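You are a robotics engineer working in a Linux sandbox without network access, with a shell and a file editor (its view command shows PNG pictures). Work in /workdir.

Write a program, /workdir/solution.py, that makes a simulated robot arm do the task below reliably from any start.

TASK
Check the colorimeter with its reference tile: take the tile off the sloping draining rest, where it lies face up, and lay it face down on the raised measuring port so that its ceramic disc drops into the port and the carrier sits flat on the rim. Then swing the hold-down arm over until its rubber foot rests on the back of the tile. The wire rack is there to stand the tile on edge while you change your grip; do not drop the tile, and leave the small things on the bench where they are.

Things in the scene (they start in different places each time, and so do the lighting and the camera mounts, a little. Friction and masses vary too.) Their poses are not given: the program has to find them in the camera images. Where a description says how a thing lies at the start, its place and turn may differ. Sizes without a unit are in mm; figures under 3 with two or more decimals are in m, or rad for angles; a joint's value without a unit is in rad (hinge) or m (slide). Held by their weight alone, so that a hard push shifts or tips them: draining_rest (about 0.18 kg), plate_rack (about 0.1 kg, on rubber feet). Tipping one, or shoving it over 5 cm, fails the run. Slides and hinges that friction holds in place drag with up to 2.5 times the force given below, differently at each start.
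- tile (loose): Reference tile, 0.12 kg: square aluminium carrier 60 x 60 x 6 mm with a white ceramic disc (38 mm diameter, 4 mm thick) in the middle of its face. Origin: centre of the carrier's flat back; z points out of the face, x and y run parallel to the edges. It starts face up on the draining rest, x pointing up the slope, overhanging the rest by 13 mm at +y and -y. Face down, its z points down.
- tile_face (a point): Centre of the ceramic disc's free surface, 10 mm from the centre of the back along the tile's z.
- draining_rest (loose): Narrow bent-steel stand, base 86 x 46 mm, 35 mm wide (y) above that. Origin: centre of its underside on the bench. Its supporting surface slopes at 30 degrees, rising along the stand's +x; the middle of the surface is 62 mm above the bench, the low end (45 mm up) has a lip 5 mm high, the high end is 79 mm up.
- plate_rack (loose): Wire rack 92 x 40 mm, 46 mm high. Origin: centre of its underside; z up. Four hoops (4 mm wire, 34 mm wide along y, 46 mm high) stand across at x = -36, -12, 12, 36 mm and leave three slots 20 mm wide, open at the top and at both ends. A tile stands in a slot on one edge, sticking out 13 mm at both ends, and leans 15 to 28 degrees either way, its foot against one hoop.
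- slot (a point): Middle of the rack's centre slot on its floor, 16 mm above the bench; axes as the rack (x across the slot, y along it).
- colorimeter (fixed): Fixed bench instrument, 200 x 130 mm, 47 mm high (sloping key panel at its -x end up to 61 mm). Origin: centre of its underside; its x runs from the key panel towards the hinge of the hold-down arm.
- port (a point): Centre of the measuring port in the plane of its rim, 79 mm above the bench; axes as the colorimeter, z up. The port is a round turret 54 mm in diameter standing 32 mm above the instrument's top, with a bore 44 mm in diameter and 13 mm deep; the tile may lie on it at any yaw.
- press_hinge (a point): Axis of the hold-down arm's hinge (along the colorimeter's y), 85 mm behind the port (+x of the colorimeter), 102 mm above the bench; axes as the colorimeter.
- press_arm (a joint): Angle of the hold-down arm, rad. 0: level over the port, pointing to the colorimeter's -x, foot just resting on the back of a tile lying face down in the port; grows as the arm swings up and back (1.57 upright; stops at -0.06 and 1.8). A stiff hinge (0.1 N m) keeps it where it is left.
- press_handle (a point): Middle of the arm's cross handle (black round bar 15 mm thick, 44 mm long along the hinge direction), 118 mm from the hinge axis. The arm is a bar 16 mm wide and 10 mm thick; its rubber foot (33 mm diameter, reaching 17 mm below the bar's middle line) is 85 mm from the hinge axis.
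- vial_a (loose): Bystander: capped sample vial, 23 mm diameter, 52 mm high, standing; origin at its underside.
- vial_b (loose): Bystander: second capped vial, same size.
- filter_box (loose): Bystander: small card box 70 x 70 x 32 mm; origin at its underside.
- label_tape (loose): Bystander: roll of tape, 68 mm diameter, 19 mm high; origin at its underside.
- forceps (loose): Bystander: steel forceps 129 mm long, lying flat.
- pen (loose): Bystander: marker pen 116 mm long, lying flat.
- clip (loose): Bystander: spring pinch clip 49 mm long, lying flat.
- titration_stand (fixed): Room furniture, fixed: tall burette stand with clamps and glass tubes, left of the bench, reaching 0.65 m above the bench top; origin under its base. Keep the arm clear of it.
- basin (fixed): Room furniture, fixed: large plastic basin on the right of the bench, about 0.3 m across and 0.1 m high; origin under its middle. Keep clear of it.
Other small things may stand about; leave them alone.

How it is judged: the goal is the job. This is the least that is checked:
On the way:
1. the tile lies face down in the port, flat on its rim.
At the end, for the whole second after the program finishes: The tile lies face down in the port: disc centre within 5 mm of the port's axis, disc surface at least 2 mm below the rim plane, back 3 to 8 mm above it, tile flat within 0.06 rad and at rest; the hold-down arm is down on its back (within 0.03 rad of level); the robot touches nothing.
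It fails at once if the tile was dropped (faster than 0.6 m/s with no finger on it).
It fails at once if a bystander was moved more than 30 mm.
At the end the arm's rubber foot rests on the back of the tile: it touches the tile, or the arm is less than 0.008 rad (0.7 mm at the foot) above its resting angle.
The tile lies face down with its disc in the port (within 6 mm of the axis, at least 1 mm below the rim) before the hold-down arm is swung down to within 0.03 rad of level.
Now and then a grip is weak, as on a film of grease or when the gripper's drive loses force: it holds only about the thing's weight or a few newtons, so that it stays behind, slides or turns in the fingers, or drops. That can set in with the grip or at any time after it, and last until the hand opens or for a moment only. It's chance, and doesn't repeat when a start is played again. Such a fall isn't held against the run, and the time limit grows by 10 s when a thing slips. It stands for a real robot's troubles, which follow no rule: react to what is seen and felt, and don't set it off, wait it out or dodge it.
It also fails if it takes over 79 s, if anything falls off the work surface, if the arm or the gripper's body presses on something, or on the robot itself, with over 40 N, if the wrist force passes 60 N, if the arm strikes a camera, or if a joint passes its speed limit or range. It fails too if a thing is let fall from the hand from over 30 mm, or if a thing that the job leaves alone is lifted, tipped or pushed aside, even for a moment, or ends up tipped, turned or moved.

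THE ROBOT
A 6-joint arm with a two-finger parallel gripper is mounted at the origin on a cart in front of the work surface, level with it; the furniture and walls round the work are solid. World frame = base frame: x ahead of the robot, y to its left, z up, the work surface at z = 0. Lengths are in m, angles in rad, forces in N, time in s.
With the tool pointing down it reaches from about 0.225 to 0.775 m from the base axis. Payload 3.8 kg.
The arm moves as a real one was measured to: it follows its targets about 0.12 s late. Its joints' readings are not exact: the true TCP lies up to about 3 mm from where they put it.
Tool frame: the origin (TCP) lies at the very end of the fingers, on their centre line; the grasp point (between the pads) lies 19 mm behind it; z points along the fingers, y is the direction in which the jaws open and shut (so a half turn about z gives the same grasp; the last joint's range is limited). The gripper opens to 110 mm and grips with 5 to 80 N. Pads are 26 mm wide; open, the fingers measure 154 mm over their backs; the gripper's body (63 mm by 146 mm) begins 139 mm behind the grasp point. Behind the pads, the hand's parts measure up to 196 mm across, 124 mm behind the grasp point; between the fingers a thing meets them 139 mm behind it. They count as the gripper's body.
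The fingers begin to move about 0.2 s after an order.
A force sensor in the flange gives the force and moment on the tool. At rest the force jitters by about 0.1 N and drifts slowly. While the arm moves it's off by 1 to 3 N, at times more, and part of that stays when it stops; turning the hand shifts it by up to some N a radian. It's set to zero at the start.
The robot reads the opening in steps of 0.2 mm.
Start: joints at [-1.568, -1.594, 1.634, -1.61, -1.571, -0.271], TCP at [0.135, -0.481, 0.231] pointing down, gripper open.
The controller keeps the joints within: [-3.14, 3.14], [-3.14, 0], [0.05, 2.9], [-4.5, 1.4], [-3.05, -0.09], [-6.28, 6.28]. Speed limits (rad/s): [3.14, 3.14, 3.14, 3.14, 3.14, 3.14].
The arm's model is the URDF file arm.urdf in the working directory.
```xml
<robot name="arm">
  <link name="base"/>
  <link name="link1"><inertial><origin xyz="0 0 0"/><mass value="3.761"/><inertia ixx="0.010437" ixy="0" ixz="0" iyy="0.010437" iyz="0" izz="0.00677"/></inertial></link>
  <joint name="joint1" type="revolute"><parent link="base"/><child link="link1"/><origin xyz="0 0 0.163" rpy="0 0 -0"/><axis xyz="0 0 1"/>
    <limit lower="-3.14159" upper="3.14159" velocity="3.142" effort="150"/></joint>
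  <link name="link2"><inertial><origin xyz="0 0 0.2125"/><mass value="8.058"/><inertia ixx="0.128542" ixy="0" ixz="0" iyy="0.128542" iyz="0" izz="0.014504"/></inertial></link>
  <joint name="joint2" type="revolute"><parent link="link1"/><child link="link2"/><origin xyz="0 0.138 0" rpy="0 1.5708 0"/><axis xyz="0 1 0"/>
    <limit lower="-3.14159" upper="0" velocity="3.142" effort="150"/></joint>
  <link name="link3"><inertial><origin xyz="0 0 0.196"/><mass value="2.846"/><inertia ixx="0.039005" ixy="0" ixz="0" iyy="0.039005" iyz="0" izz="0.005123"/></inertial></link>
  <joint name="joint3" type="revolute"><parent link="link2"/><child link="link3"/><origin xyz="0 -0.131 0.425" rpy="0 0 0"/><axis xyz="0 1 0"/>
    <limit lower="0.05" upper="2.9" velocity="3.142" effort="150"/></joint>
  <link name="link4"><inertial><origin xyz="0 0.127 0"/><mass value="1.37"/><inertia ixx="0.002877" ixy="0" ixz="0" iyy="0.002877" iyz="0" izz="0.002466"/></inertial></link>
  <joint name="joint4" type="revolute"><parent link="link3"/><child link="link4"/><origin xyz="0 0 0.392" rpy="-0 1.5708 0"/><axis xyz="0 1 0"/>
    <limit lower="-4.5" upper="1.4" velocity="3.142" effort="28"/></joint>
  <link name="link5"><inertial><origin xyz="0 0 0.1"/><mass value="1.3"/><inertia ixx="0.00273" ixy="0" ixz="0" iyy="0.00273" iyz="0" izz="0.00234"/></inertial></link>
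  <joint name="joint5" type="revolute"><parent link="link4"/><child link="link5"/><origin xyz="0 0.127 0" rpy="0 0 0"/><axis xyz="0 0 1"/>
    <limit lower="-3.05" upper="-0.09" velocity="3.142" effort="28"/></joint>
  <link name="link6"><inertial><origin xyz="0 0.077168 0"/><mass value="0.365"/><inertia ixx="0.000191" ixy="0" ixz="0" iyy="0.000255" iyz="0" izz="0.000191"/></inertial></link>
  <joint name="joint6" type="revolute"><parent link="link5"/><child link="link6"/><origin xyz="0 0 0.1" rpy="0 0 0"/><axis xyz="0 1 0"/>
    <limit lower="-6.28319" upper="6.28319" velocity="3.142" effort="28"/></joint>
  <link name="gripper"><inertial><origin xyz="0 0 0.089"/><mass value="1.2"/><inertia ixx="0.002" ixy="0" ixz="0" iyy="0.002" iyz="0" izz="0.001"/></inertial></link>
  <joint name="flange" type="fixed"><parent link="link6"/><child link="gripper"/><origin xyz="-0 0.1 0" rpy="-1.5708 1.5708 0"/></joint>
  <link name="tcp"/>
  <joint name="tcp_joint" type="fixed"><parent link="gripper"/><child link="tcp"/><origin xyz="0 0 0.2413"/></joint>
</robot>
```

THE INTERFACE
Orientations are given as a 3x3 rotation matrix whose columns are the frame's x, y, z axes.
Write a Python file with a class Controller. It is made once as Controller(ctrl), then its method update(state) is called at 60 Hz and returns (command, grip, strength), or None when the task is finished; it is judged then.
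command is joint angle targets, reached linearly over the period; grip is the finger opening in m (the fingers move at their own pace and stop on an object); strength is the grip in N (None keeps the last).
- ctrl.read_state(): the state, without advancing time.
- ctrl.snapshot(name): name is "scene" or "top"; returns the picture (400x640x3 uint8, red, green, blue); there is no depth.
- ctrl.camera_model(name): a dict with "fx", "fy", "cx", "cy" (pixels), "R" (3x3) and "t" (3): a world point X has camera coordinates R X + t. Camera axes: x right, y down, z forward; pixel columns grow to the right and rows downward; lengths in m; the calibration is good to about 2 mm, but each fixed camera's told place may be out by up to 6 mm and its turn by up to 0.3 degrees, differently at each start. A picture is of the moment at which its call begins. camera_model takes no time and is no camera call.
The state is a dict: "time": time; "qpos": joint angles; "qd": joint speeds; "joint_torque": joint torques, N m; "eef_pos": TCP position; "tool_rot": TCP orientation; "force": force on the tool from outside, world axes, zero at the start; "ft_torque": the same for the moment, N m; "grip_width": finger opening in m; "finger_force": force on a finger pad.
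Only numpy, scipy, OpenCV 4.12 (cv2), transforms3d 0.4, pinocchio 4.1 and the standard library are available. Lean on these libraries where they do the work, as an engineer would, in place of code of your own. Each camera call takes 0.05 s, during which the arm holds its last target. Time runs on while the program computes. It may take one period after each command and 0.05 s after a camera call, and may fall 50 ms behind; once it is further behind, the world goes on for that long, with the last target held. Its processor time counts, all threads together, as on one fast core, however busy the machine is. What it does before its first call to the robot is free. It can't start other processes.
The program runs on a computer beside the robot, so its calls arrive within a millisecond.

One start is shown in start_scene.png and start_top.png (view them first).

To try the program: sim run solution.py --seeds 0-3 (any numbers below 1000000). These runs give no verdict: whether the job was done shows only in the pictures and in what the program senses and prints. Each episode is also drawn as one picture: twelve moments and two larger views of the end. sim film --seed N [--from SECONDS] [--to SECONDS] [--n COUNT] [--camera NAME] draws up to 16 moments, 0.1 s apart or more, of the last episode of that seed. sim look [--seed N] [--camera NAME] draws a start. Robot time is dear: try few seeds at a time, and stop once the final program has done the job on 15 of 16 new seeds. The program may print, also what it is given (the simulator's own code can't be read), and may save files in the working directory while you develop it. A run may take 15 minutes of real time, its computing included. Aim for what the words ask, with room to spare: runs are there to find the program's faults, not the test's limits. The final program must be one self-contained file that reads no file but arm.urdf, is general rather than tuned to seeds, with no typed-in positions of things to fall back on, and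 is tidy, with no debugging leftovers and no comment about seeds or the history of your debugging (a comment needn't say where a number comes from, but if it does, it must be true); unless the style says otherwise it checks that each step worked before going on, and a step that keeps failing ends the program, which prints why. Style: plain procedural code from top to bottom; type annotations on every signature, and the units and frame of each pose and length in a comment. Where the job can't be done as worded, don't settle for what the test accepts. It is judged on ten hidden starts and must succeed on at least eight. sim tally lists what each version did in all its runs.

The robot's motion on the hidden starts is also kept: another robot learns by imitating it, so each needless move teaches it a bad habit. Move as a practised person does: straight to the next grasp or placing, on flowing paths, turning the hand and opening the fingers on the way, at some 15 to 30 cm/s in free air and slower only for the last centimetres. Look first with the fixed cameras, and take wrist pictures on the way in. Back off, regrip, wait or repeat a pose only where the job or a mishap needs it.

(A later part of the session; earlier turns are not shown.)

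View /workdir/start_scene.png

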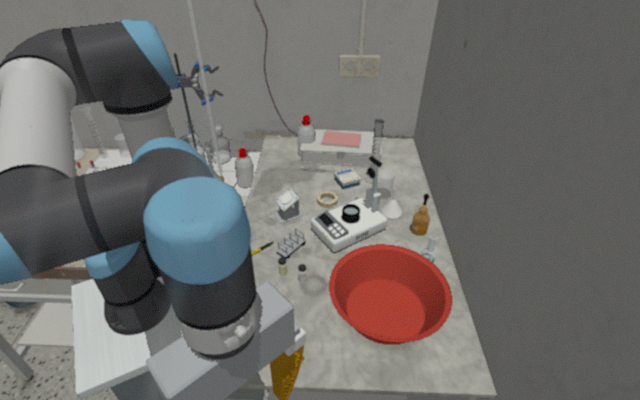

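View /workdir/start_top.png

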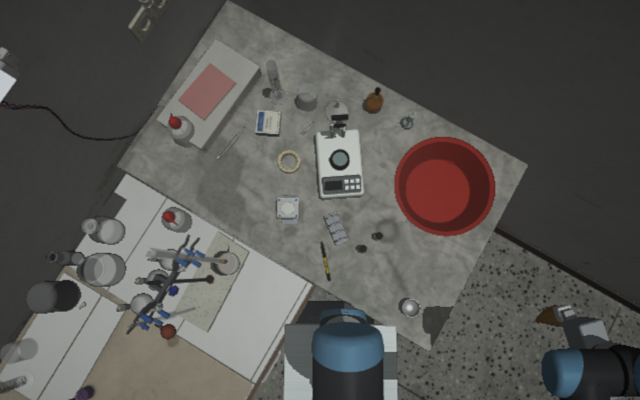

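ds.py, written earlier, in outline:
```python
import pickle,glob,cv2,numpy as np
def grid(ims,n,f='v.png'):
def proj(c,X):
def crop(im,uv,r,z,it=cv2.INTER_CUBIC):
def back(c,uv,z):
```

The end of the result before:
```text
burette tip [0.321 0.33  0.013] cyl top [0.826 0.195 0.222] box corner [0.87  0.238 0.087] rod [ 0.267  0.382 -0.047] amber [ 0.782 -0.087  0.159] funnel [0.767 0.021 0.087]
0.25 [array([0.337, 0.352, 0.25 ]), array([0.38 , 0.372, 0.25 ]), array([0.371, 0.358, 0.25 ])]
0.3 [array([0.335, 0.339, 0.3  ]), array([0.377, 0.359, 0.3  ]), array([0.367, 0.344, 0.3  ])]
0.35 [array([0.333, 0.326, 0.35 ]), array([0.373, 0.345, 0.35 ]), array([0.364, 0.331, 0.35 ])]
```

```bash
cd /workdir; python - <<'E'
from ds import *
# rectified mean images of the fingers: side profile (top view, pose 2 and 0) and back (pose 1)
out=[]
for k in (2,3,4):
  for i,n,ax in((2,'top','y'),(0,'top','y'),(1,'top','x')):
    m=DS[k]['more'][i]; st=m[n+'_st']; R=st['tool_rot']; p=st['eef_pos']; c=m[n+'_cam']; eye=R.T@(-c['R'].T@c['t']-p)
    a,z=np.meshgrid(np.arange(-100,100,1/3)*1e-3,np.arange(-180,20,1/3)*1e-3)
    L=np.stack([0*a+.013*np.sign(eye[0]),a,z],-1) if ax=='y' else np.stack([a,np.sign(eye[1])*(st['grip_width']/2+np.clip(-z,0,.1)*.4),z],-1)
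    uv=proj(c,L@R.T+p).astype(np.float32); im=cv2.remap(m[n],uv[...,0],uv[...,1],cv2.INTER_CUBIC)
    for g in range(0,600,60): im[g,::4]=(0,255,255); im[::4,g]=(0,255,255)
    out.append(im); print(st['grip_width'])
grid(out,3)
E
```

View /workdir/v.png

```text
0.06006
0.08008
0.11
0.06006
0.08008
0.11
0.06006
0.08008
0.11
```

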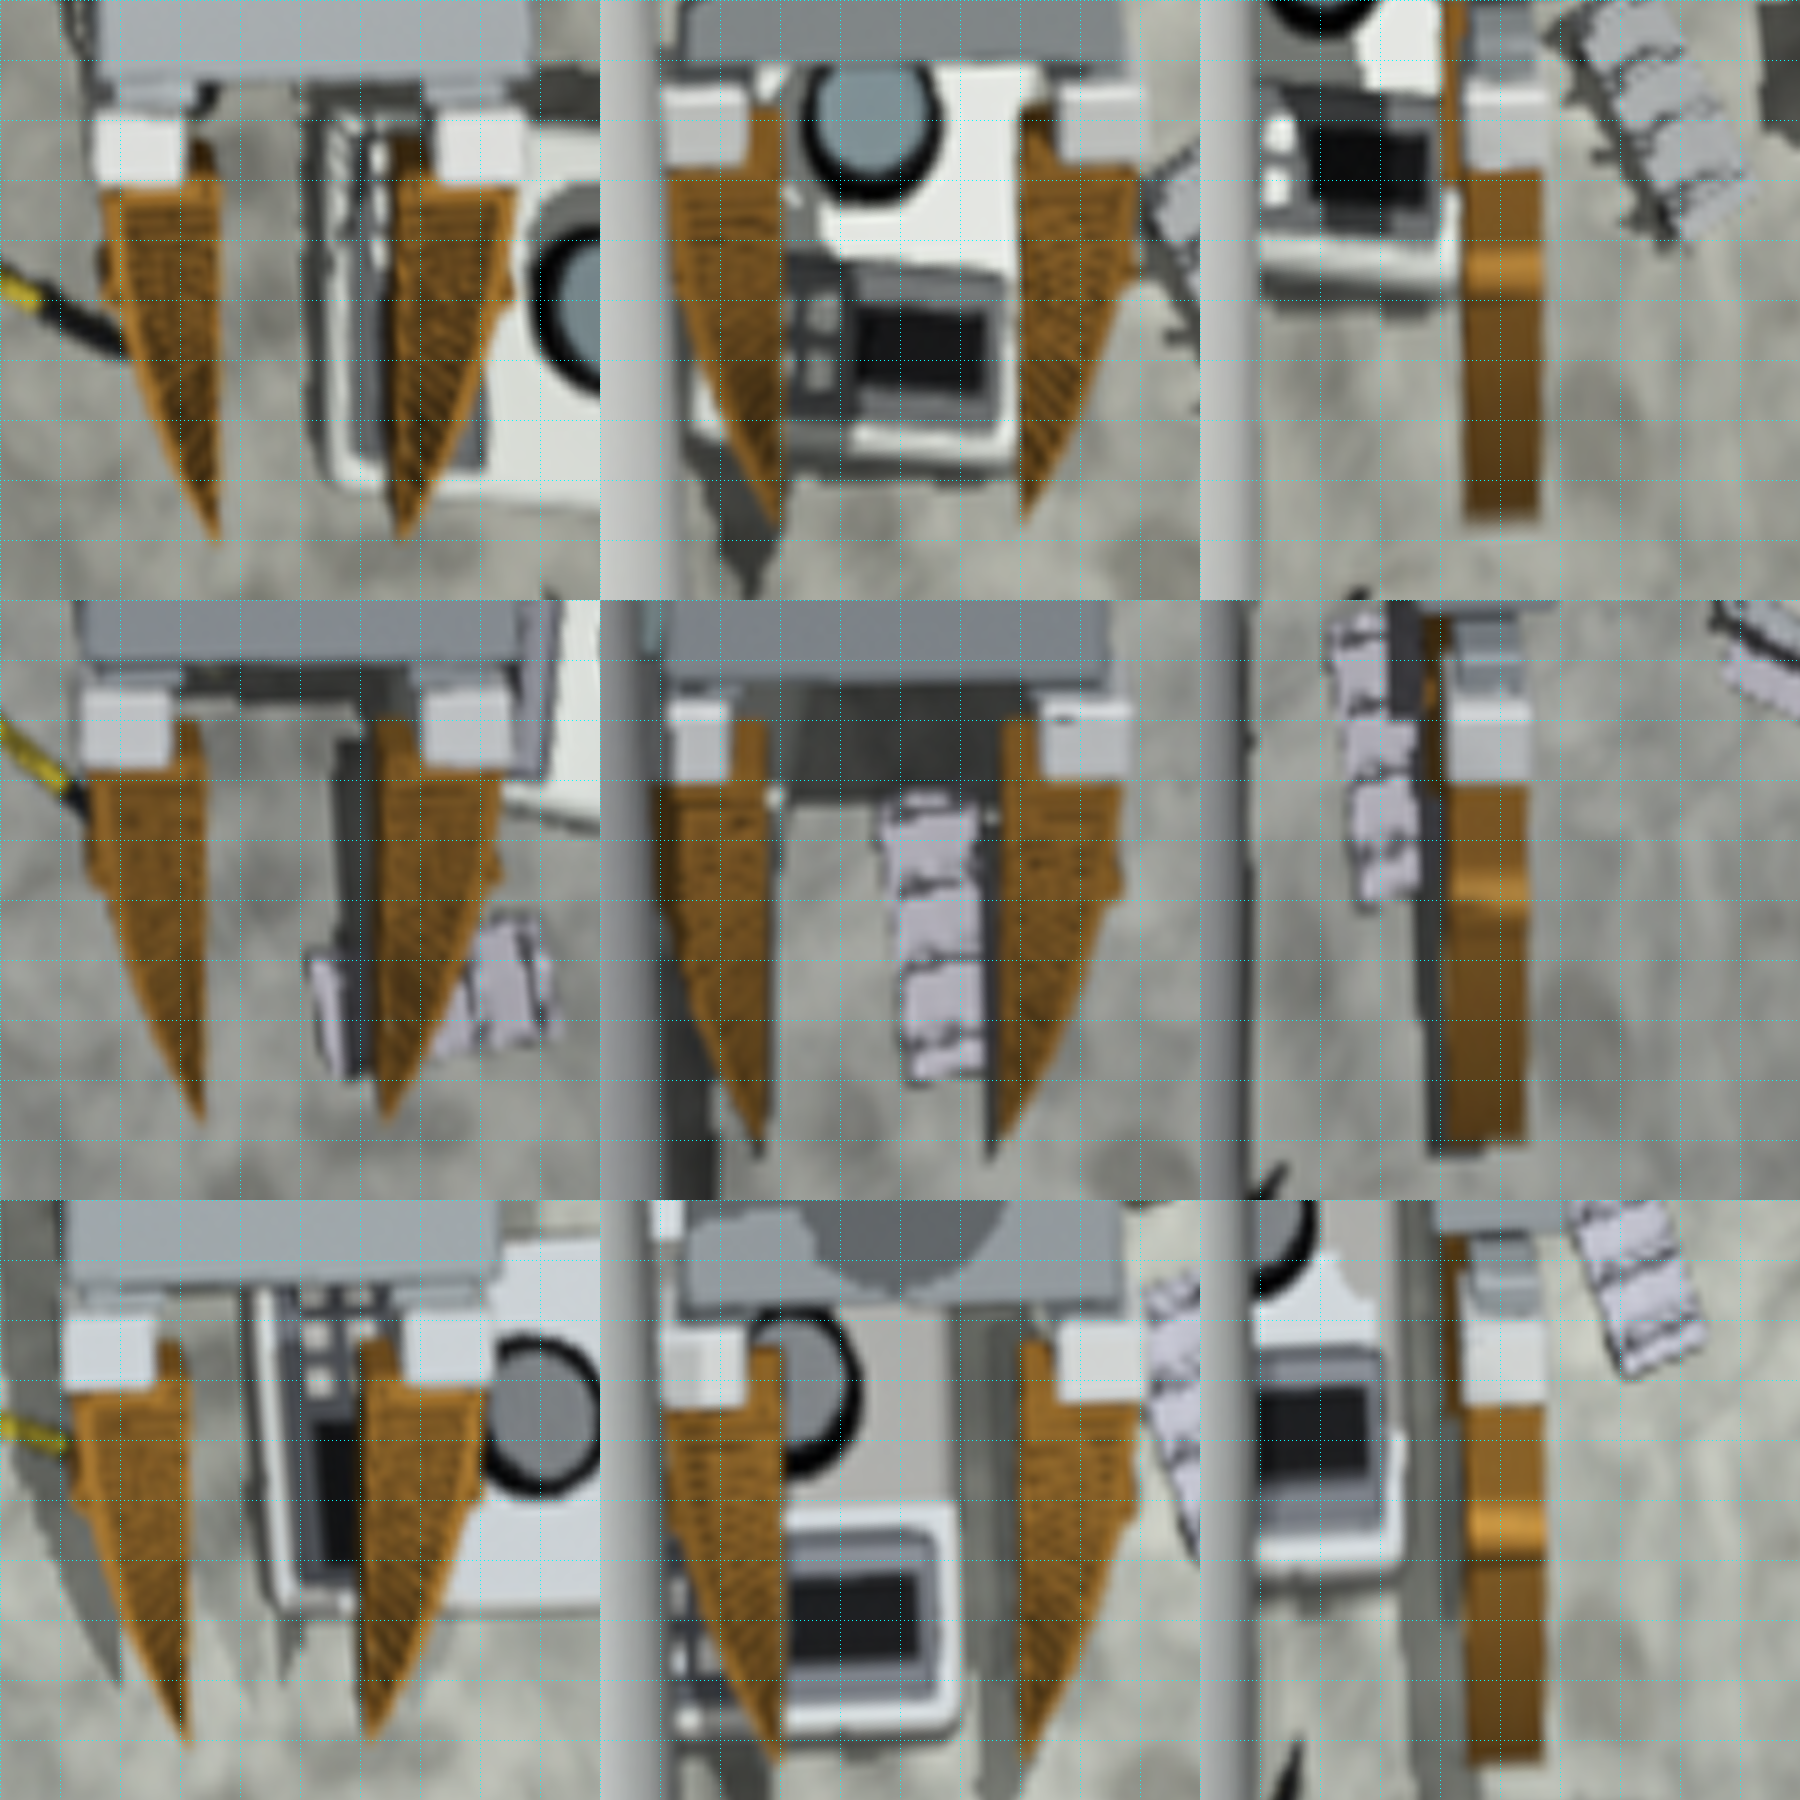

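```bash
cd /workdir; cat > vis.py <<'E'
from __future__ import annotations
import time
from typing import Any, Callable, Generator, NamedTuple
import cv2, numpy as np, pinocchio as pin
from scipy.optimize import least_squares
cv2.setNumThreads(1)
Array=np.ndarray
MODEL=pin.buildModelFromUrdf("arm.urdf"); DATA=MODEL.createData(); TCP=MODEL.getFrameId("tcp")
SUPER=5; BLUR=0.7
def pose(x=0.,y=0.,z=0.,yaw=0.,pitch=0.):
    T=np.eye(4); T[:3,:3]=pin.rpy.rpyToMatrix(0.,pitch,yaw); T[:3,3]=x,y,z; return T
def apply(T,P): return np.asarray(P)@T[:3,:3].T+T[:3,3]
def project(c,X):
    P=np.asarray(X)@c['R'].T+c['t']; return P[...,:2]/P[...,2:]*(c['fx'],c['fy'])+(c['cx'],c['cy'])
def eye(c): return -c['R'].T@c['t']
def on_plane(c,uv,z):
    d=c['R'].T@np.array([(uv[0]-c['cx'])/c['fx'],(uv[1]-c['cy'])/c['fy'],1]); o=eye(c); return o+d*(z-o[2])/d[2]
def box(x,y,z): return np.array([(a,b,c) for a in x for b in y for c in z],float)
def disc(r,z,x=0.,y=0.,n=24):
    a=np.arange(n)*2*np.pi/n
    return np.vstack([np.c_[x+r*np.cos(a),y+r*np.sin(a),np.full(n,h)] for h in z])
def render(cam,parts,win,K):
    u,v,w,h=win
    lab=np.zeros((h*SUPER,w*SUPER),np.uint8)
    px=project(cam,np.vstack([p for p,_ in parts]))
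    px=np.round(((px-(u,v)+.5)*SUPER-.5)*16).astype(np.int32)
    i=0
    for p,k in parts:
        cv2.fillConvexPoly(lab,cv2.convexHull(px[i:i+len(p)]),k,cv2.LINE_8,4); i+=len(p)
    cov=np.stack([cv2.resize(cv2.compare(lab,k,cv2.CMP_EQ),(w,h),interpolation=cv2.INTER_AREA) for k in range(K)],-1)
    return cv2.GaussianBlur(cov.astype(np.float32)/255,(5,5),BLUR)
def paint(cov,img,w,local=2.0):
    K=cov.shape[2]; A=cov.reshape(-1,K); Aw=A*w.reshape(-1,1); I=img.reshape(-1,3)
    mean=w.ravel()@I/(w.sum()+1e-6)
    c=(mean+np.linalg.solve(Aw.T@A+.02*np.eye(K),Aw.T@(I-mean))).astype(np.float32)
    r=img-cov@c
    pure=(cov*cov)**3*w[...,None]
    h,wd=w.shape
    num=cv2.GaussianBlur((pure[...,None]*r[:,:,None]).reshape(h,wd,-1),(0,0),local).reshape(h,wd,K,3)
    F=c+num/(cv2.GaussianBlur(pure,(0,0),local)+.03)[...,None]
    return F,c
def window(cam,parts,m=6):
    px=project(cam,np.vstack([p for p,_ in parts]))
    lo=np.clip(px.min(0).astype(int)-m,0,(630,390)); hi=np.clip(px.max(0).astype(int)+m+1,lo+8,(640,400))
    return (*map(int,lo),*map(int,hi-lo))
DBG=[]
def fit(views,shape,x0,step,sigma,iters=8):
    x=np.array(x0,float); x0=x.copy(); step=np.array(step,float); n=len(x); P=np.diag(1/np.array(sigma,float)**2)
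    V=[]
    for cam,img,free in views:
        parts=shape(x,eye(cam)); u,v,w,h=win=window(cam,parts)
        V.append((cam,win,img[v:v+h,u:u+w].astype(np.float32),free[v:v+h,u:u+w].astype(np.float32),max(k for _,k in parts)+1))
    rob=[1.]*len(V)
    for it in range(iters):
        H=P.copy(); g=P@(x0-x); score=[]; DBG.clear()
        for j,(cam,win,img,free,K) in enumerate(V):
            e=eye(cam); cov=render(cam,shape(x,e),win,K)
            w=free*cv2.dilate((cov[...,0]<.5).astype(np.uint8),np.ones((7,7),np.uint8))
            F,c=paint(cov,img,w*rob[j])
            M=np.einsum('hwk,hwkc->hwc',cov,F); r=img-M
            e2=(r*r).mean(2); s2=(w*e2).sum()/(w.sum()+1e-6)+2
            rob[j]=(1/(1+e2/(6*s2))).astype(np.float32)
            J=[]
            for d in np.diag(step):
                dc=render(cam,shape(x+d,e),win,K)-render(cam,shape(x-d,e),win,K)
                J.append(np.einsum('hwk,hwkc->hwc',dc,F).ravel()/2)
            J=np.array(J)/step[:,None]; Jw=J*np.repeat((w*rob[j]).ravel(),3)/(12*s2)
            H+=Jw@J.T; g+=Jw@r.ravel()
            flat=img-cv2.GaussianBlur(img,(0,0),2.)
            score.append(1-(w*e2).sum()/((w*(flat*flat).mean(2)).sum()+1e-6))
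            DBG.append((img,M,w,c,cov))
        dx=np.linalg.solve(H,g)*1.3; x+=np.clip(dx,-3*step,3*step)
        if np.all(abs(dx)<.08*step): break
    return x,np.linalg.inv(H),score
def show(z=6,size=300):
    o=[]
    for img,M,w,c,cov in DBG:
        for a in(img,M*(.5+.5*w[...,None])):
            lo,hi=img.min(),img.max(); a=np.clip((a-lo)/(hi-lo)*255,0,255).astype(np.uint8); f=size/max(a.shape)
            a=cv2.resize(a,None,fx=f,fy=f,interpolation=cv2.INTER_CUBIC); b=np.zeros((size,size,3),np.uint8); b[:a.shape[0],:a.shape[1]]=a[:size,:size]; o.append(b)
    return o
def fk(q):
    pin.framesForwardKinematics(MODEL,DATA,np.asarray(q,float)); return DATA.oMf[TCP].homogeneous.copy()
LINKS=[(2,(0,0,0),(0,0,.425),.06),(3,(0,0,0),(0,0,.392),.048),(3,(0,.13,0),(0,0,0),.062),(4,(0,-.02,0),(0,.127,0),.045),(5,(0,0,-.025),(0,0,.1),.045),(6,(0,-.025,0),(0,.09,0),.045)]
def free_mask(cam,q,width):
    T=fk(q); m=np.ones((400,640),np.uint8)
    for j,a,b,r in LINKS:
        for p in apply(DATA.oMi[j].homogeneous,np.linspace(a,b,10)):
            z=(cam['R']@p+cam['t'])[2]
            cv2.circle(m,tuple(project(cam,p).astype(int).tolist()),int(cam['fx']*(r+.012)/z),0,-1)
    cv2.fillConvexPoly(m,cv2.convexHull(project(cam,apply(T,box((-.04,.04),(-.082,.082),(-.245,-.152)))).astype(np.int32)),0)
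    return m
FP=np.array([1.,13.5,25.,34.,38.,121.,13.,1.])
def finger(T,width,s,e,fp=FP):
    fp=fp*1e-3; hw=fp[6]; y=width/2
    prof=[(fp[0],0),(fp[1],-.028),(fp[2],-.058),(fp[3],-.088),(fp[4],-fp[5]),(0,-fp[5]),(0,0)]
    hull=np.array([(a,s*(y+b),c) for a in(-hw,hw) for b,c in prof])
    el=T[:3,:3].T@(e-T[:3,3])
    parts=[(box((-.0135,.0135),(s*(y+.011),s*(y+.042)),(-.146,-fp[5])),4),(hull,1),(hull[7:] if el[0]>0 else hull[:7],2)]
    if s*el[1]<y: parts.append((box((-hw,hw),(s*y,),(-fp[5],0)),3))
    if el[2]<-.12: parts=parts[1:]+parts[:1]
    return [(apply(T,p),k) for p,k in parts]
def hand(T,width,e,fp=FP):
    near=1 if T[:3,1]@(e-T[:3,3])>0 else -1
    return finger(T,width,-near,e,fp)+finger(T,width,near,e,fp)
E
cat > t1.py <<'E'
from vis import *
from ds import DS,grid
ims=[];S=[]
for k in (2,3,4):
  for i,m in enumerate(DS[k]['more']):
    for n in('top','scene'):
        if (i,n) in((3,'top'),(2,'scene')): continue
        st=m[n+'_st'];cam=m[n+'_cam'];T=fk(st['qpos']);w=st['grip_width'];free=free_mask(cam,st['qpos'],w)
        def shape(x,e):
            U=T.copy();U[:3,3]+=x[:2]@cam['R'][:2]; return hand(U,w,e,x[2:] if len(x)>2 else FP)
        parts=[p for p in shape(np.zeros(2),eye(cam))]; win=window(cam,parts,4); u,v,ww,hh=win
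        t=render(cam,parts,win,5)[...,1:3].sum(2); im=m[n].astype(np.float32); o=np.clip((im[...,0]-im[...,2])/(im[...,0]+20),0,.6)
        r=cv2.matchTemplate(o[v-8:v+hh+8,u-8:u+ww+8],t,cv2.TM_CCOEFF_NORMED); _,mx,_,l=cv2.minMaxLoc(r)
        x0=(np.array(l)-8)*(cam['R']@T[:3,3]+cam['t'])[2]/cam['fx']
        t0=time.time();x,C,s=fit([(cam,m[n],free)],shape,x0,[.001]*2,[.005]*2);dt=time.time()-t0
        if k==3: ims+=show()
        x2,C2,s2=fit([(cam,m[n],free)],shape,np.r_[x,FP],[.001]*2+[1]*8,[.005]*2+[2]*8)
        print(k,i,n,round(mx,2),(x*1e3).round(1),(np.diag(C)**.5*1e3).round(2),np.round(s,2),round(dt,2),(x2[2:]).round(1)); S.append(x2[2:])
print(np.median(S,0))
grid(ims,6)
E
OMP_NUM_THREADS=1 python t1.py
```

View /workdir/v.png

```text
2 0 top 0.97 [-0.9 -4. ] [0.15 0.27] [0.5] 0.2 [  0.4  14.   26.   35.8  38.8 123.2  12.7   1. ]
2 0 scene 0.81 [-5.  -0.2] [0.13 0.15] [0.42] 0.14 [ -0.7  14.4  26.4  35.2  37.1 120.8  11.4   1. ]
2 1 top 0.87 [-1.2 -4. ] [0.15 0.23] [0.53] 0.11 [  1.5  13.3  24.6  34.   38.1 120.   13.    1. ]
2 1 scene 0.86 [-5.6 -0.5] [0.14 0.16] [0.42] 0.26 [  0.8  16.5  28.3  37.   39.5 120.7  11.    1. ]
2 2 top 0.95 [-2.1 -2.7] [0.22 0.15] [0.24] 0.11 [  0.9  14.2  26.7  36.   38.1 121.2  11.    1. ]
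2 3 scene 0.97 [-5.4 -0.1] [0.12 0.27] [0.68] 0.03 [  0.3  13.8  26.9  34.9  38.  120.4  12.    1. ]
2 4 top 0.95 [-0.7 -5.4] [0.15 0.24] [0.46] 0.09 [ -0.3  15.1  27.1  37.6  38.4 120.   12.2   1. ]
2 4 scene 0.82 [-6.2 -0.3] [0.24 0.18] [0.59] 0.1 [  1.2  15.   25.6  34.1  38.5 117.7  12.6   1. ]
2 5 top 0.85 [ 0.6 -4.3] [0.24 0.28] [0.45] 0.06 [  2.1  12.8  24.9  35.3  38.2 119.5  13.4   1. ]
2 5 scene 0.92 [-4.8 -0.5] [0.25 0.13] [0.62] 0.14 [ -0.6  14.6  27.   36.5  38.3 121.   11.1   1. ]
3 0 top 0.96 [4.5 0.4] [0.16 0.25] [0.29] 0.21 [ -2.9  16.4  25.1  38.6  39.  122.4  11.1   1. ]
3 0 scene 0.81 [-1.7  2.7] [0.14 0.14] [0.41] 0.14 [ -0.4  15.4  26.3  34.7  36.8 119.3  11.7   1. ]
3 1 top 0.91 [4.8 0.2] [0.14 0.25] [0.36] 0.04 [  2.5  12.2  24.3  32.4  37.5 120.4  13.6   1. ]
3 1 scene 0.87 [-2.6  3.3] [0.15 0.17] [0.28] 0.16 [  1.4  16.5  28.8  38.   39.5 121.3  10.3   1. ]
3 2 top 0.95 [3.2 1.9] [0.17 0.12] [0.38] 0.08 [  2.1  16.4  24.9  39.6  39.6 126.2   0.6   1. ]
3 3 scene 0.97 [-1.8  3.3] [0.09 0.2 ] [0.79] 0.04 [  1.2  14.5  26.5  36.   37.  119.2  12.3   1. ]
3 4 top 0.96 [ 5.2 -2. ] [0.13 0.26] [0.51] 0.06 [  1.3  16.8  25.   39.8  38.1 121.8   9.8   1. ]
3 4 scene 0.81 [-2.9  3.1] [0.25 0.18] [0.61] 0.07 [  0.9  14.9  26.3  34.5  38.2 118.7  12.8   1. ]
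3 5 top 0.88 [ 5.8 -0.6] [0.19 0.25] [0.4] 0.09 [ -0.5  12.4  25.1  35.7  37.6 120.5  13.6   1. ]
3 5 scene 0.92 [-1.   3.6] [0.22 0.11] [0.69] 0.09 [  1.6  15.7  27.3  36.3  37.1 120.5  10.5   1. ]
4 0 top 0.97 [-0.4  6.4] [0.15 0.27] [0.1] 0.13 [  1.8  15.3  26.6  37.2  38.3 122.3  10.9   1. ]
4 0 scene 0.83 [-5.3  1.4] [0.12 0.12] [0.5] 0.11 [ -0.5  14.9  26.4  35.4  38.  121.2  12.1   1. ]
4 1 top 0.89 [-0.8  5.5] [0.1  0.17] [0.53] 0.06 [  3.2  13.3  25.3  32.4  37.8 118.3  12.7   1. ]
4 1 scene 0.86 [-6.4  0.6] [0.14 0.17] [0.29] 0.16 [  2.4  18.1  30.   38.1  40.6 120.9  10.5   1. ]
4 2 top 0.94 [-2.3  7.5] [0.17 0.11] [0.4] 0.06 [  1.4  14.9  25.8  38.8  38.6 121.4   8.1   1. ]
4 3 scene 0.97 [-5.8  1.3] [0.07 0.14] [0.89] 0.05 [  1.1  14.4  26.7  32.9  36.6 120.7  12.8   1. ]
4 4 top 0.96 [-0.   4.8] [0.21 0.4 ] [-0.09] 0.08 [  2.2  15.5  29.1  37.9  38.6 121.   11.8   1. ]
4 4 scene 0.79 [-6.   2.1] [0.35 0.24] [0.4] 0.1 [ -2.2  14.1  24.7  35.   39.2 119.5  13.1   1. ]
4 5 top 0.87 [0.8 6.3] [0.2  0.25] [0.53] 0.06 [ -0.7  13.3  25.1  34.1  38.2 119.7  12.9   1. ]
4 5 scene 0.9 [-3.9  1.8] [0.33 0.17] [0.5] 0.14 [  1.8  15.6  27.5  36.6  37.5 120.7   9.7   1. ]
[  1.14523418  14.88852063  26.35159082  35.89954063  38.18145291
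 120.71323039  11.88944031   1.        ]
```

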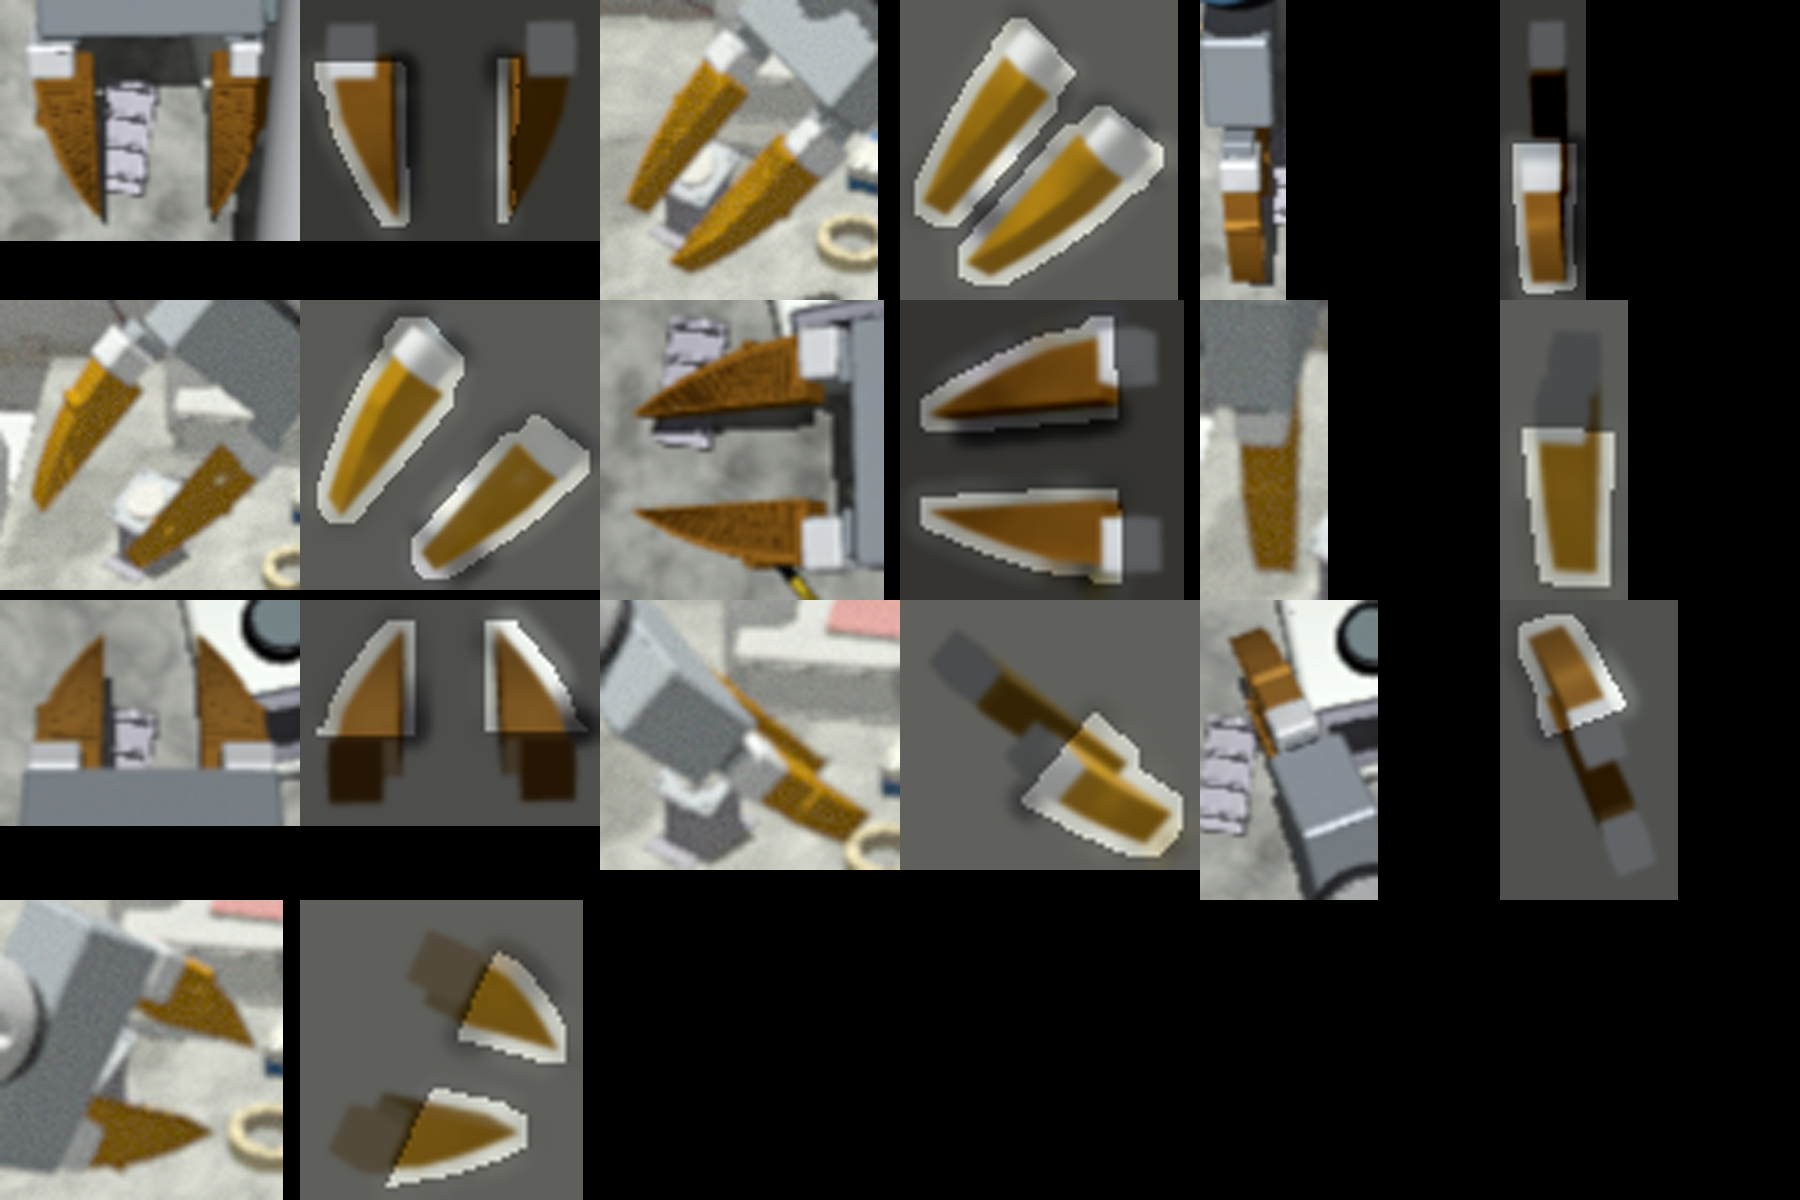

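```bash
cd /workdir; python - <<'E'
s=open('vis.py').read()
s=s[:s.index('FP=np.array')]
s=s.replace("I=img.reshape(-1,3)","I=img.reshape(len(A),-1)").replace(".reshape(h,wd,K,3)",".reshape(h,wd,K,-1)").replace("np.repeat((w*rob[j]).ravel(),3)/(12*s2)","np.repeat((w*rob[j]).ravel(),img.shape[2])/(4*img.shape[2]*s2)").replace("flat=img-cv2.GaussianBlur(img,(0,0),2.)","flat=img-cv2.GaussianBlur(img,(0,0),2.).reshape(img.shape)")
s=s.replace("a=cv2.resize(a,None,fx=f,fy=f,interpolation=cv2.INTER_CUBIC);","a=np.atleast_3d(cv2.resize(a,None,fx=f,fy=f,interpolation=cv2.INTER_CUBIC));")
s=s.replace("box((-.04,.04),(-.082,.082),(-.245,-.152))","box((-.035,.035),(-.076,.076),(-.245,-.157))")
s+='''
FP=np.array([1.,14.5,26.3,35.5,38.,121.,12.5,1.])
def finger(T,width,s,e,fp=FP):
    fp=fp*1e-3; hw=fp[6]; y=width/2
    prof=[(fp[0],0),(fp[1],-.028),(fp[2],-.058),(fp[3],-.088),(fp[4],-fp[5]),(0,-fp[5]),(0,0)]
    hull=np.array([(a,s*(y+b),c) for a in(-hw,hw) for b,c in prof])
    el=T[:3,:3].T@(e-T[:3,3])
    parts=[(box((-hw,hw),(s*y,s*(y+.011)),(-.141,-.12)),1),(hull,1),(hull[7:] if el[0]>0 else hull[:7],2)]
    parts.insert(3 if el[2]<-.12 else 1,(box((-.0135,.0135),(s*(y+.011),s*(y+.042)),(-.146,-fp[5])),0))
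    if s*el[1]<y: parts.append((box((-hw,hw),(s*y,),(-.141,0)),3))
    return [(apply(T,p),k) for p,k in parts]
def hand(T,width,e,fp=FP):
    near=1 if T[:3,1]@(e-T[:3,3])>0 else -1
    return finger(T,width,-near,e,fp)+finger(T,width,near,e,fp)
def orange(im):
    im=im.astype(np.float32); return im[...,:1]-im[...,2:]
'''
open('vis.py','w').write(s)
s=open('t1.py').read().replace("(cam,m[n],free)","(cam,orange(m[n]),free)")
open('t1.py','w').write(s)
E
OMP_NUM_THREADS=1 python t1.py
```

View /workdir/v.png

```text
2 0 top 0.96 [-0.7 -3.1] [0.09 0.23] [0.71] 0.06 [ -0.5  16.6  25.7  37.7  39.1 121.3  14.4   1. ]
2 0 scene 0.8 [-5.6 -0.1] [0.12 0.14] [0.55] 0.07 [ -0.8  15.3  27.5  35.8  37.2 118.4  11.1   1. ]
2 1 top 0.9 [-0.4 -3.9] [0.1  0.21] [0.74] 0.09 [  1.3  14.1  27.   37.5  38.5 119.1  13.3   1. ]
2 1 scene 0.86 [-5.4 -0.1] [0.13 0.17] [0.47] 0.17 [  0.9  16.   28.5  36.8  39.8 118.9  10.2   1. ]
2 2 top 0.94 [-3. -3.] [0.29 0.17] [0.25] 0.11 [  1.5  17.5  28.3  37.9  38.9 124.7   7.7   1. ]
2 3 scene 0.98 [-5.  -0.4] [0.15 0.27] [0.53] 0.05 [  0.5  13.7  27.7  38.1  38.  117.7  10.7   1. ]
2 4 top 0.92 [-0.5 -5.4] [0.1  0.16] [0.67] 0.05 [ -0.   16.3  28.   38.5  38.4 119.7  12.9   1. ]
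2 4 scene 0.84 [-5.3 -0.1] [0.26 0.22] [0.59] 0.1 [  1.6  16.7  26.3  39.   39.1 117.1  11.3   1. ]
2 5 top 0.87 [-0.4 -4.3] [0.14 0.2 ] [0.72] 0.09 [  0.2  13.7  25.6  36.9  39.6 118.6  13.5   1. ]
2 5 scene 0.88 [-6.8 -0.9] [0.34 0.17] [0.4] 0.21 [  1.7  14.   25.7  38.2  36.8 118.2   9.5   1. ]
3 0 top 0.95 [5.3 1.4] [0.1  0.27] [0.64] 0.16 [ -0.2  16.8  27.7  37.6  39.2 121.7  13.4   1. ]
3 0 scene 0.81 [-2.   2.7] [0.13 0.15] [0.52] 0.21 [ -0.2  16.   26.5  34.6  36.2 118.5  11.5   1. ]
3 1 top 0.93 [4.3 0.2] [0.14 0.21] [0.4] 0.05 [  4.5  13.8  25.6  37.   39.2 117.   13.5   1. ]
3 1 scene 0.86 [-2.6  3.6] [0.14 0.17] [0.34] 0.13 [  1.   17.7  29.2  38.3  40.4 118.1   9.4   1. ]
3 2 top 0.93 [2.2 1.3] [0.21 0.1 ] [0.55] 0.09 [ -0.2  16.3  26.8  37.9  38.6 123.6  10.4   1. ]
3 3 scene 0.97 [-1.4  4. ] [0.14 0.27] [0.57] 0.05 [  2.   14.   26.5  36.8  37.7 118.8  11.3   1. ]
3 4 top 0.93 [ 5.3 -1.2] [0.09 0.13] [0.72] 0.05 [  0.3  15.9  27.2  38.3  38.5 119.9  13.    1. ]
3 4 scene 0.83 [-1.6  3.8] [0.26 0.23] [0.49] 0.13 [  0.6  15.2  29.   37.3  38.  117.7  10.9   1. ]
3 5 top 0.9 [ 4.9 -0.5] [0.15 0.19] [0.67] 0.05 [  0.8  15.4  27.6  36.7  38.3 118.2  13.5   1. ]
3 5 scene 0.88 [-0.7  2.6] [0.23 0.16] [0.33] 0.08 [  1.5  15.3  26.6  39.3  35.8 119.    8.5   1. ]
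4 0 top 0.95 [-0.1  7.4] [0.1  0.26] [0.57] 0.15 [ -0.3  16.7  27.1  36.8  39.1 123.2  12.    1. ]
4 0 scene 0.82 [-5.8  1.4] [0.1  0.12] [0.67] 0.15 [  0.6  16.5  27.9  36.3  38.3 119.8  11.7   1. ]
4 1 top 0.92 [-1.6  6.1] [0.15 0.22] [0.31] 0.09 [ -0.3  14.9  25.7  35.5  38.1 120.1  11.9   1. ]
4 1 scene 0.85 [-6.6  1.4] [0.12 0.17] [0.43] 0.19 [  1.4  17.7  29.7  38.1  40.7 119.7  10.4   1. ]
4 2 top 0.92 [-3.4  7.1] [0.2  0.11] [0.49] 0.12 [ -0.7  16.8  26.3  38.1  38.8 125.2   6.6   1. ]
4 3 scene 0.97 [-5.7  1.6] [0.11 0.19] [0.75] 0.06 [  0.3  14.9  26.4  36.6  37.7 119.2  12.2   1. ]
4 4 top 0.93 [0.  4.9] [0.08 0.19] [0.77] 0.04 [ -0.2  16.1  27.9  37.6  36.9 121.1  11.3   1. ]
4 4 scene 0.81 [-5.3  2.5] [0.28 0.22] [0.56] 0.08 [ -0.5  14.7  25.9  38.2  38.2 119.6  11.5   1. ]
4 5 top 0.89 [-0.1  6.2] [0.14 0.2 ] [0.69] 0.09 [-1.00e-01  1.58e+01  2.70e+01  3.60e+01  3.88e+01  1.18e+02  1.32e+01
  1.00e+00]
4 5 scene 0.87 [-5.3  0.6] [0.36 0.19] [0.19] 0.13 [  0.4  14.1  26.8  38.4  36.2 119.2  10.9   1. ]
[  0.35174746  15.83440496  26.98095859  37.58375165  38.4826234
 119.10606739  11.41499918   1.        ]
```

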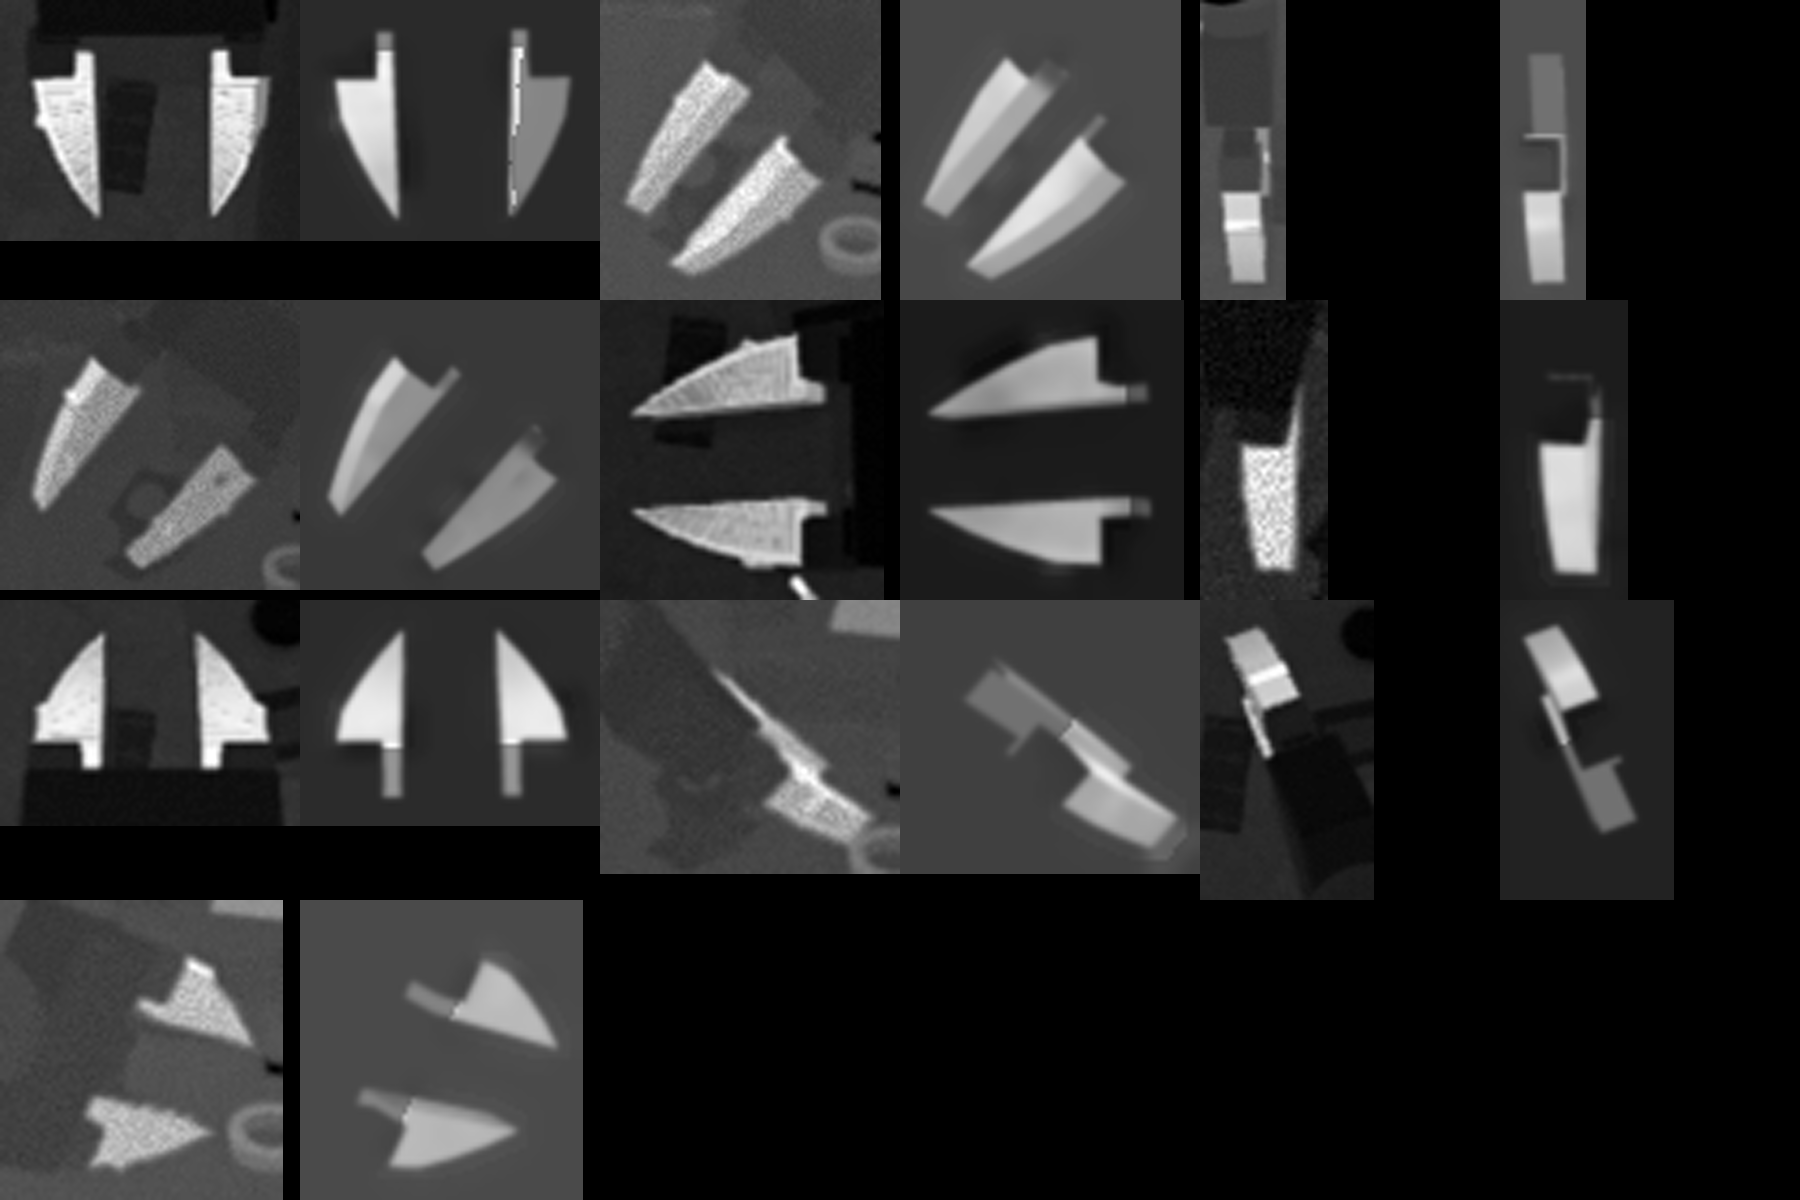

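```bash
cd /workdir; python - <<'E'
s=open('vis.py').read()
s=s[:s.index('FP=np.array')]+'''
FP=np.array([1.,15.5,27.,36.5,38.5,119.,12.5,12.5,0,0.,0.])
def finger(T,width,s,e,fp=FP):
    fp=fp*1e-3; hw=fp[6]; y=width/2+fp[9]
    prof=[(fp[0],fp[8]),(fp[1],-.028),(fp[2],-.058),(fp[3],-.088),(fp[4],-fp[5]),(0,-fp[5]),(0,fp[8])]
    hull=np.array([(fp[10]+a*(fp[7]+(hw-fp[7])*c/-.12),s*(y+b),c) for a in(-1,1) for b,c in prof])
    el=T[:3,:3].T@(e-T[:3,3])
    parts=[(box((-hw,hw),(s*y,s*(y+.011)),(-.139,-.118)),1),(hull,1),(hull[7:] if el[0]>0 else hull[:7],2)]
    parts.insert(3 if el[2]<-.12 else 1,(box((-.0135,.0135),(s*(y+.011),s*(y+.042)),(-.146,-fp[5])),0))
    if s*el[1]<y: parts.append((hull[[5,6,12,13]],3))
    return [(apply(T,p),k) for p,k in parts]
'''+s[s.index('def hand('):]
open('vis.py','w').write(s)
E
cat > t1.py <<'E'
from vis import *
from ds import DS,grid
fp=FP.copy(); N=len(fp); SH={}
for rep in range(4):
  H=np.zeros((N+12,N+12));g=np.zeros(N+12); H[:N,:N]=np.eye(N)/4; g[:N]=fp/4
  for k in (2,3,4):
   for c,n in enumerate(('top','scene')):
    o_=[]
    for i,m in enumerate(DS[k]['more']):
        if (i,n) in((3,'top'),(2,'scene')): continue
        st=m[n+'_st'];cam=m[n+'_cam'];T=fk(st['qpos']);w=st['grip_width'];free=free_mask(cam,st['qpos'],w)
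        def shape(x,e):
            U=T.copy();U[:3,3]+=1e-3*x[:2]@cam['R'][:2]; return hand(U,w,e,x[2:] if len(x)>2 else fp)
        parts=[p for p in shape(np.zeros(2),eye(cam))]; win=window(cam,parts,4); u,v,ww,hh=win
        t=render(cam,parts,win,5)[...,1:4].sum(2); im=m[n].astype(np.float32); o=np.clip((im[...,0]-im[...,2])/(im[...,0]+20),0,.6)
        r=cv2.matchTemplate(o[v-8:v+hh+8,u-8:u+ww+8],t,cv2.TM_CCOEFF_NORMED); _,mx,_,l=cv2.minMaxLoc(r)
        x0=(np.array(l)-8)*(cam['R']@T[:3,3]+cam['t'])[2]/cam['fx']*1e3
        V=[(cam,orange(m[n]),free)]
        x,C,s=fit(V,shape,x0,[1]*2,[5]*2); o_.append(x)
        x2,C2,s2=fit(V,shape,np.r_[x,fp],[1]*(N+2),[5]*2+[1]*N)
        C2[:2,:2]+=np.eye(2)*.15; C2[2:,2:]+=np.eye(N)*.1
        j=N+((k-2)*2+c)*2; idx=np.r_[j,j+1,np.arange(N)]; W=np.linalg.inv(C2); H[np.ix_(idx,idx)]+=W; g[idx]+=W@x2
    if rep in(0,3): print(k,n,np.round(o_,1).tolist())
  fp=np.linalg.solve(H,g)[:N]; print(fp.round(1))
E
OMP_NUM_THREADS=1 python t1.py
```

```text
2 top [[-0.8, -4.5], [-0.4, -4.9], [-1.5, -3.2], [-0.5, -4.4], [0.1, -3.4]]
2 scene [[-4.3, -1.9], [-4.2, -1.3], [-5.1, -1.2], [-6.0, -0.6], [-7.6, -0.9]]
3 top [[5.3, -0.1], [4.2, -0.9], [3.7, 1.2], [5.3, -0.1], [5.3, 0.6]]
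3 scene [[-0.8, 1.2], [-1.2, 2.3], [-1.5, 2.6], [-2.8, 2.9], [-1.8, 2.3]]
4 top [[-0.1, 6.3], [-1.7, 4.6], [-1.8, 7.1], [0.0, 5.8], [0.4, 7.4]]
4 scene [[-4.6, -0.1], [-5.3, 0.1], [-5.8, 0.1], [-6.1, 1.9], [-6.3, 0.2]]
[ 1.000e+00  1.610e+01  2.760e+01  3.750e+01  3.860e+01  1.195e+02
  1.200e+01  1.190e+01 -9.000e-01 -1.000e-01  6.000e-01]
[ 1.200e+00  1.630e+01  2.780e+01  3.790e+01  3.870e+01  1.197e+02
  1.170e+01  1.180e+01 -1.300e+00 -1.000e-01  8.000e-01]
[  1.5  16.4  27.8  38.1  38.7 119.8  11.7  11.7  -1.7  -0.2   0.8]
2 top [[-0.6, -4.5], [-0.1, -4.2], [-1.8, -3.0], [-0.5, -5.0], [-0.1, -4.3]]
2 scene [[-4.8, -0.8], [-4.4, -0.1], [-4.5, -0.2], [-5.0, -0.8], [-6.6, -0.5]]
3 top [[5.5, -0.0], [4.6, -0.1], [3.6, 1.3], [5.3, -0.7], [5.2, -0.3]]
3 scene [[-1.3, 2.3], [-1.2, 3.7], [-0.9, 3.6], [-1.6, 2.8], [-1.1, 2.5]]
4 top [[-0.0, 6.1], [-1.1, 5.5], [-2.0, 7.2], [-0.1, 5.3], [0.7, 6.3]]
4 scene [[-4.9, 0.8], [-5.3, 1.4], [-5.1, 1.0], [-5.1, 1.1], [-5.2, 0.7]]
[  1.6  16.5  27.9  38.1  38.7 119.9  11.6  11.6  -2.   -0.2   0.8]
```

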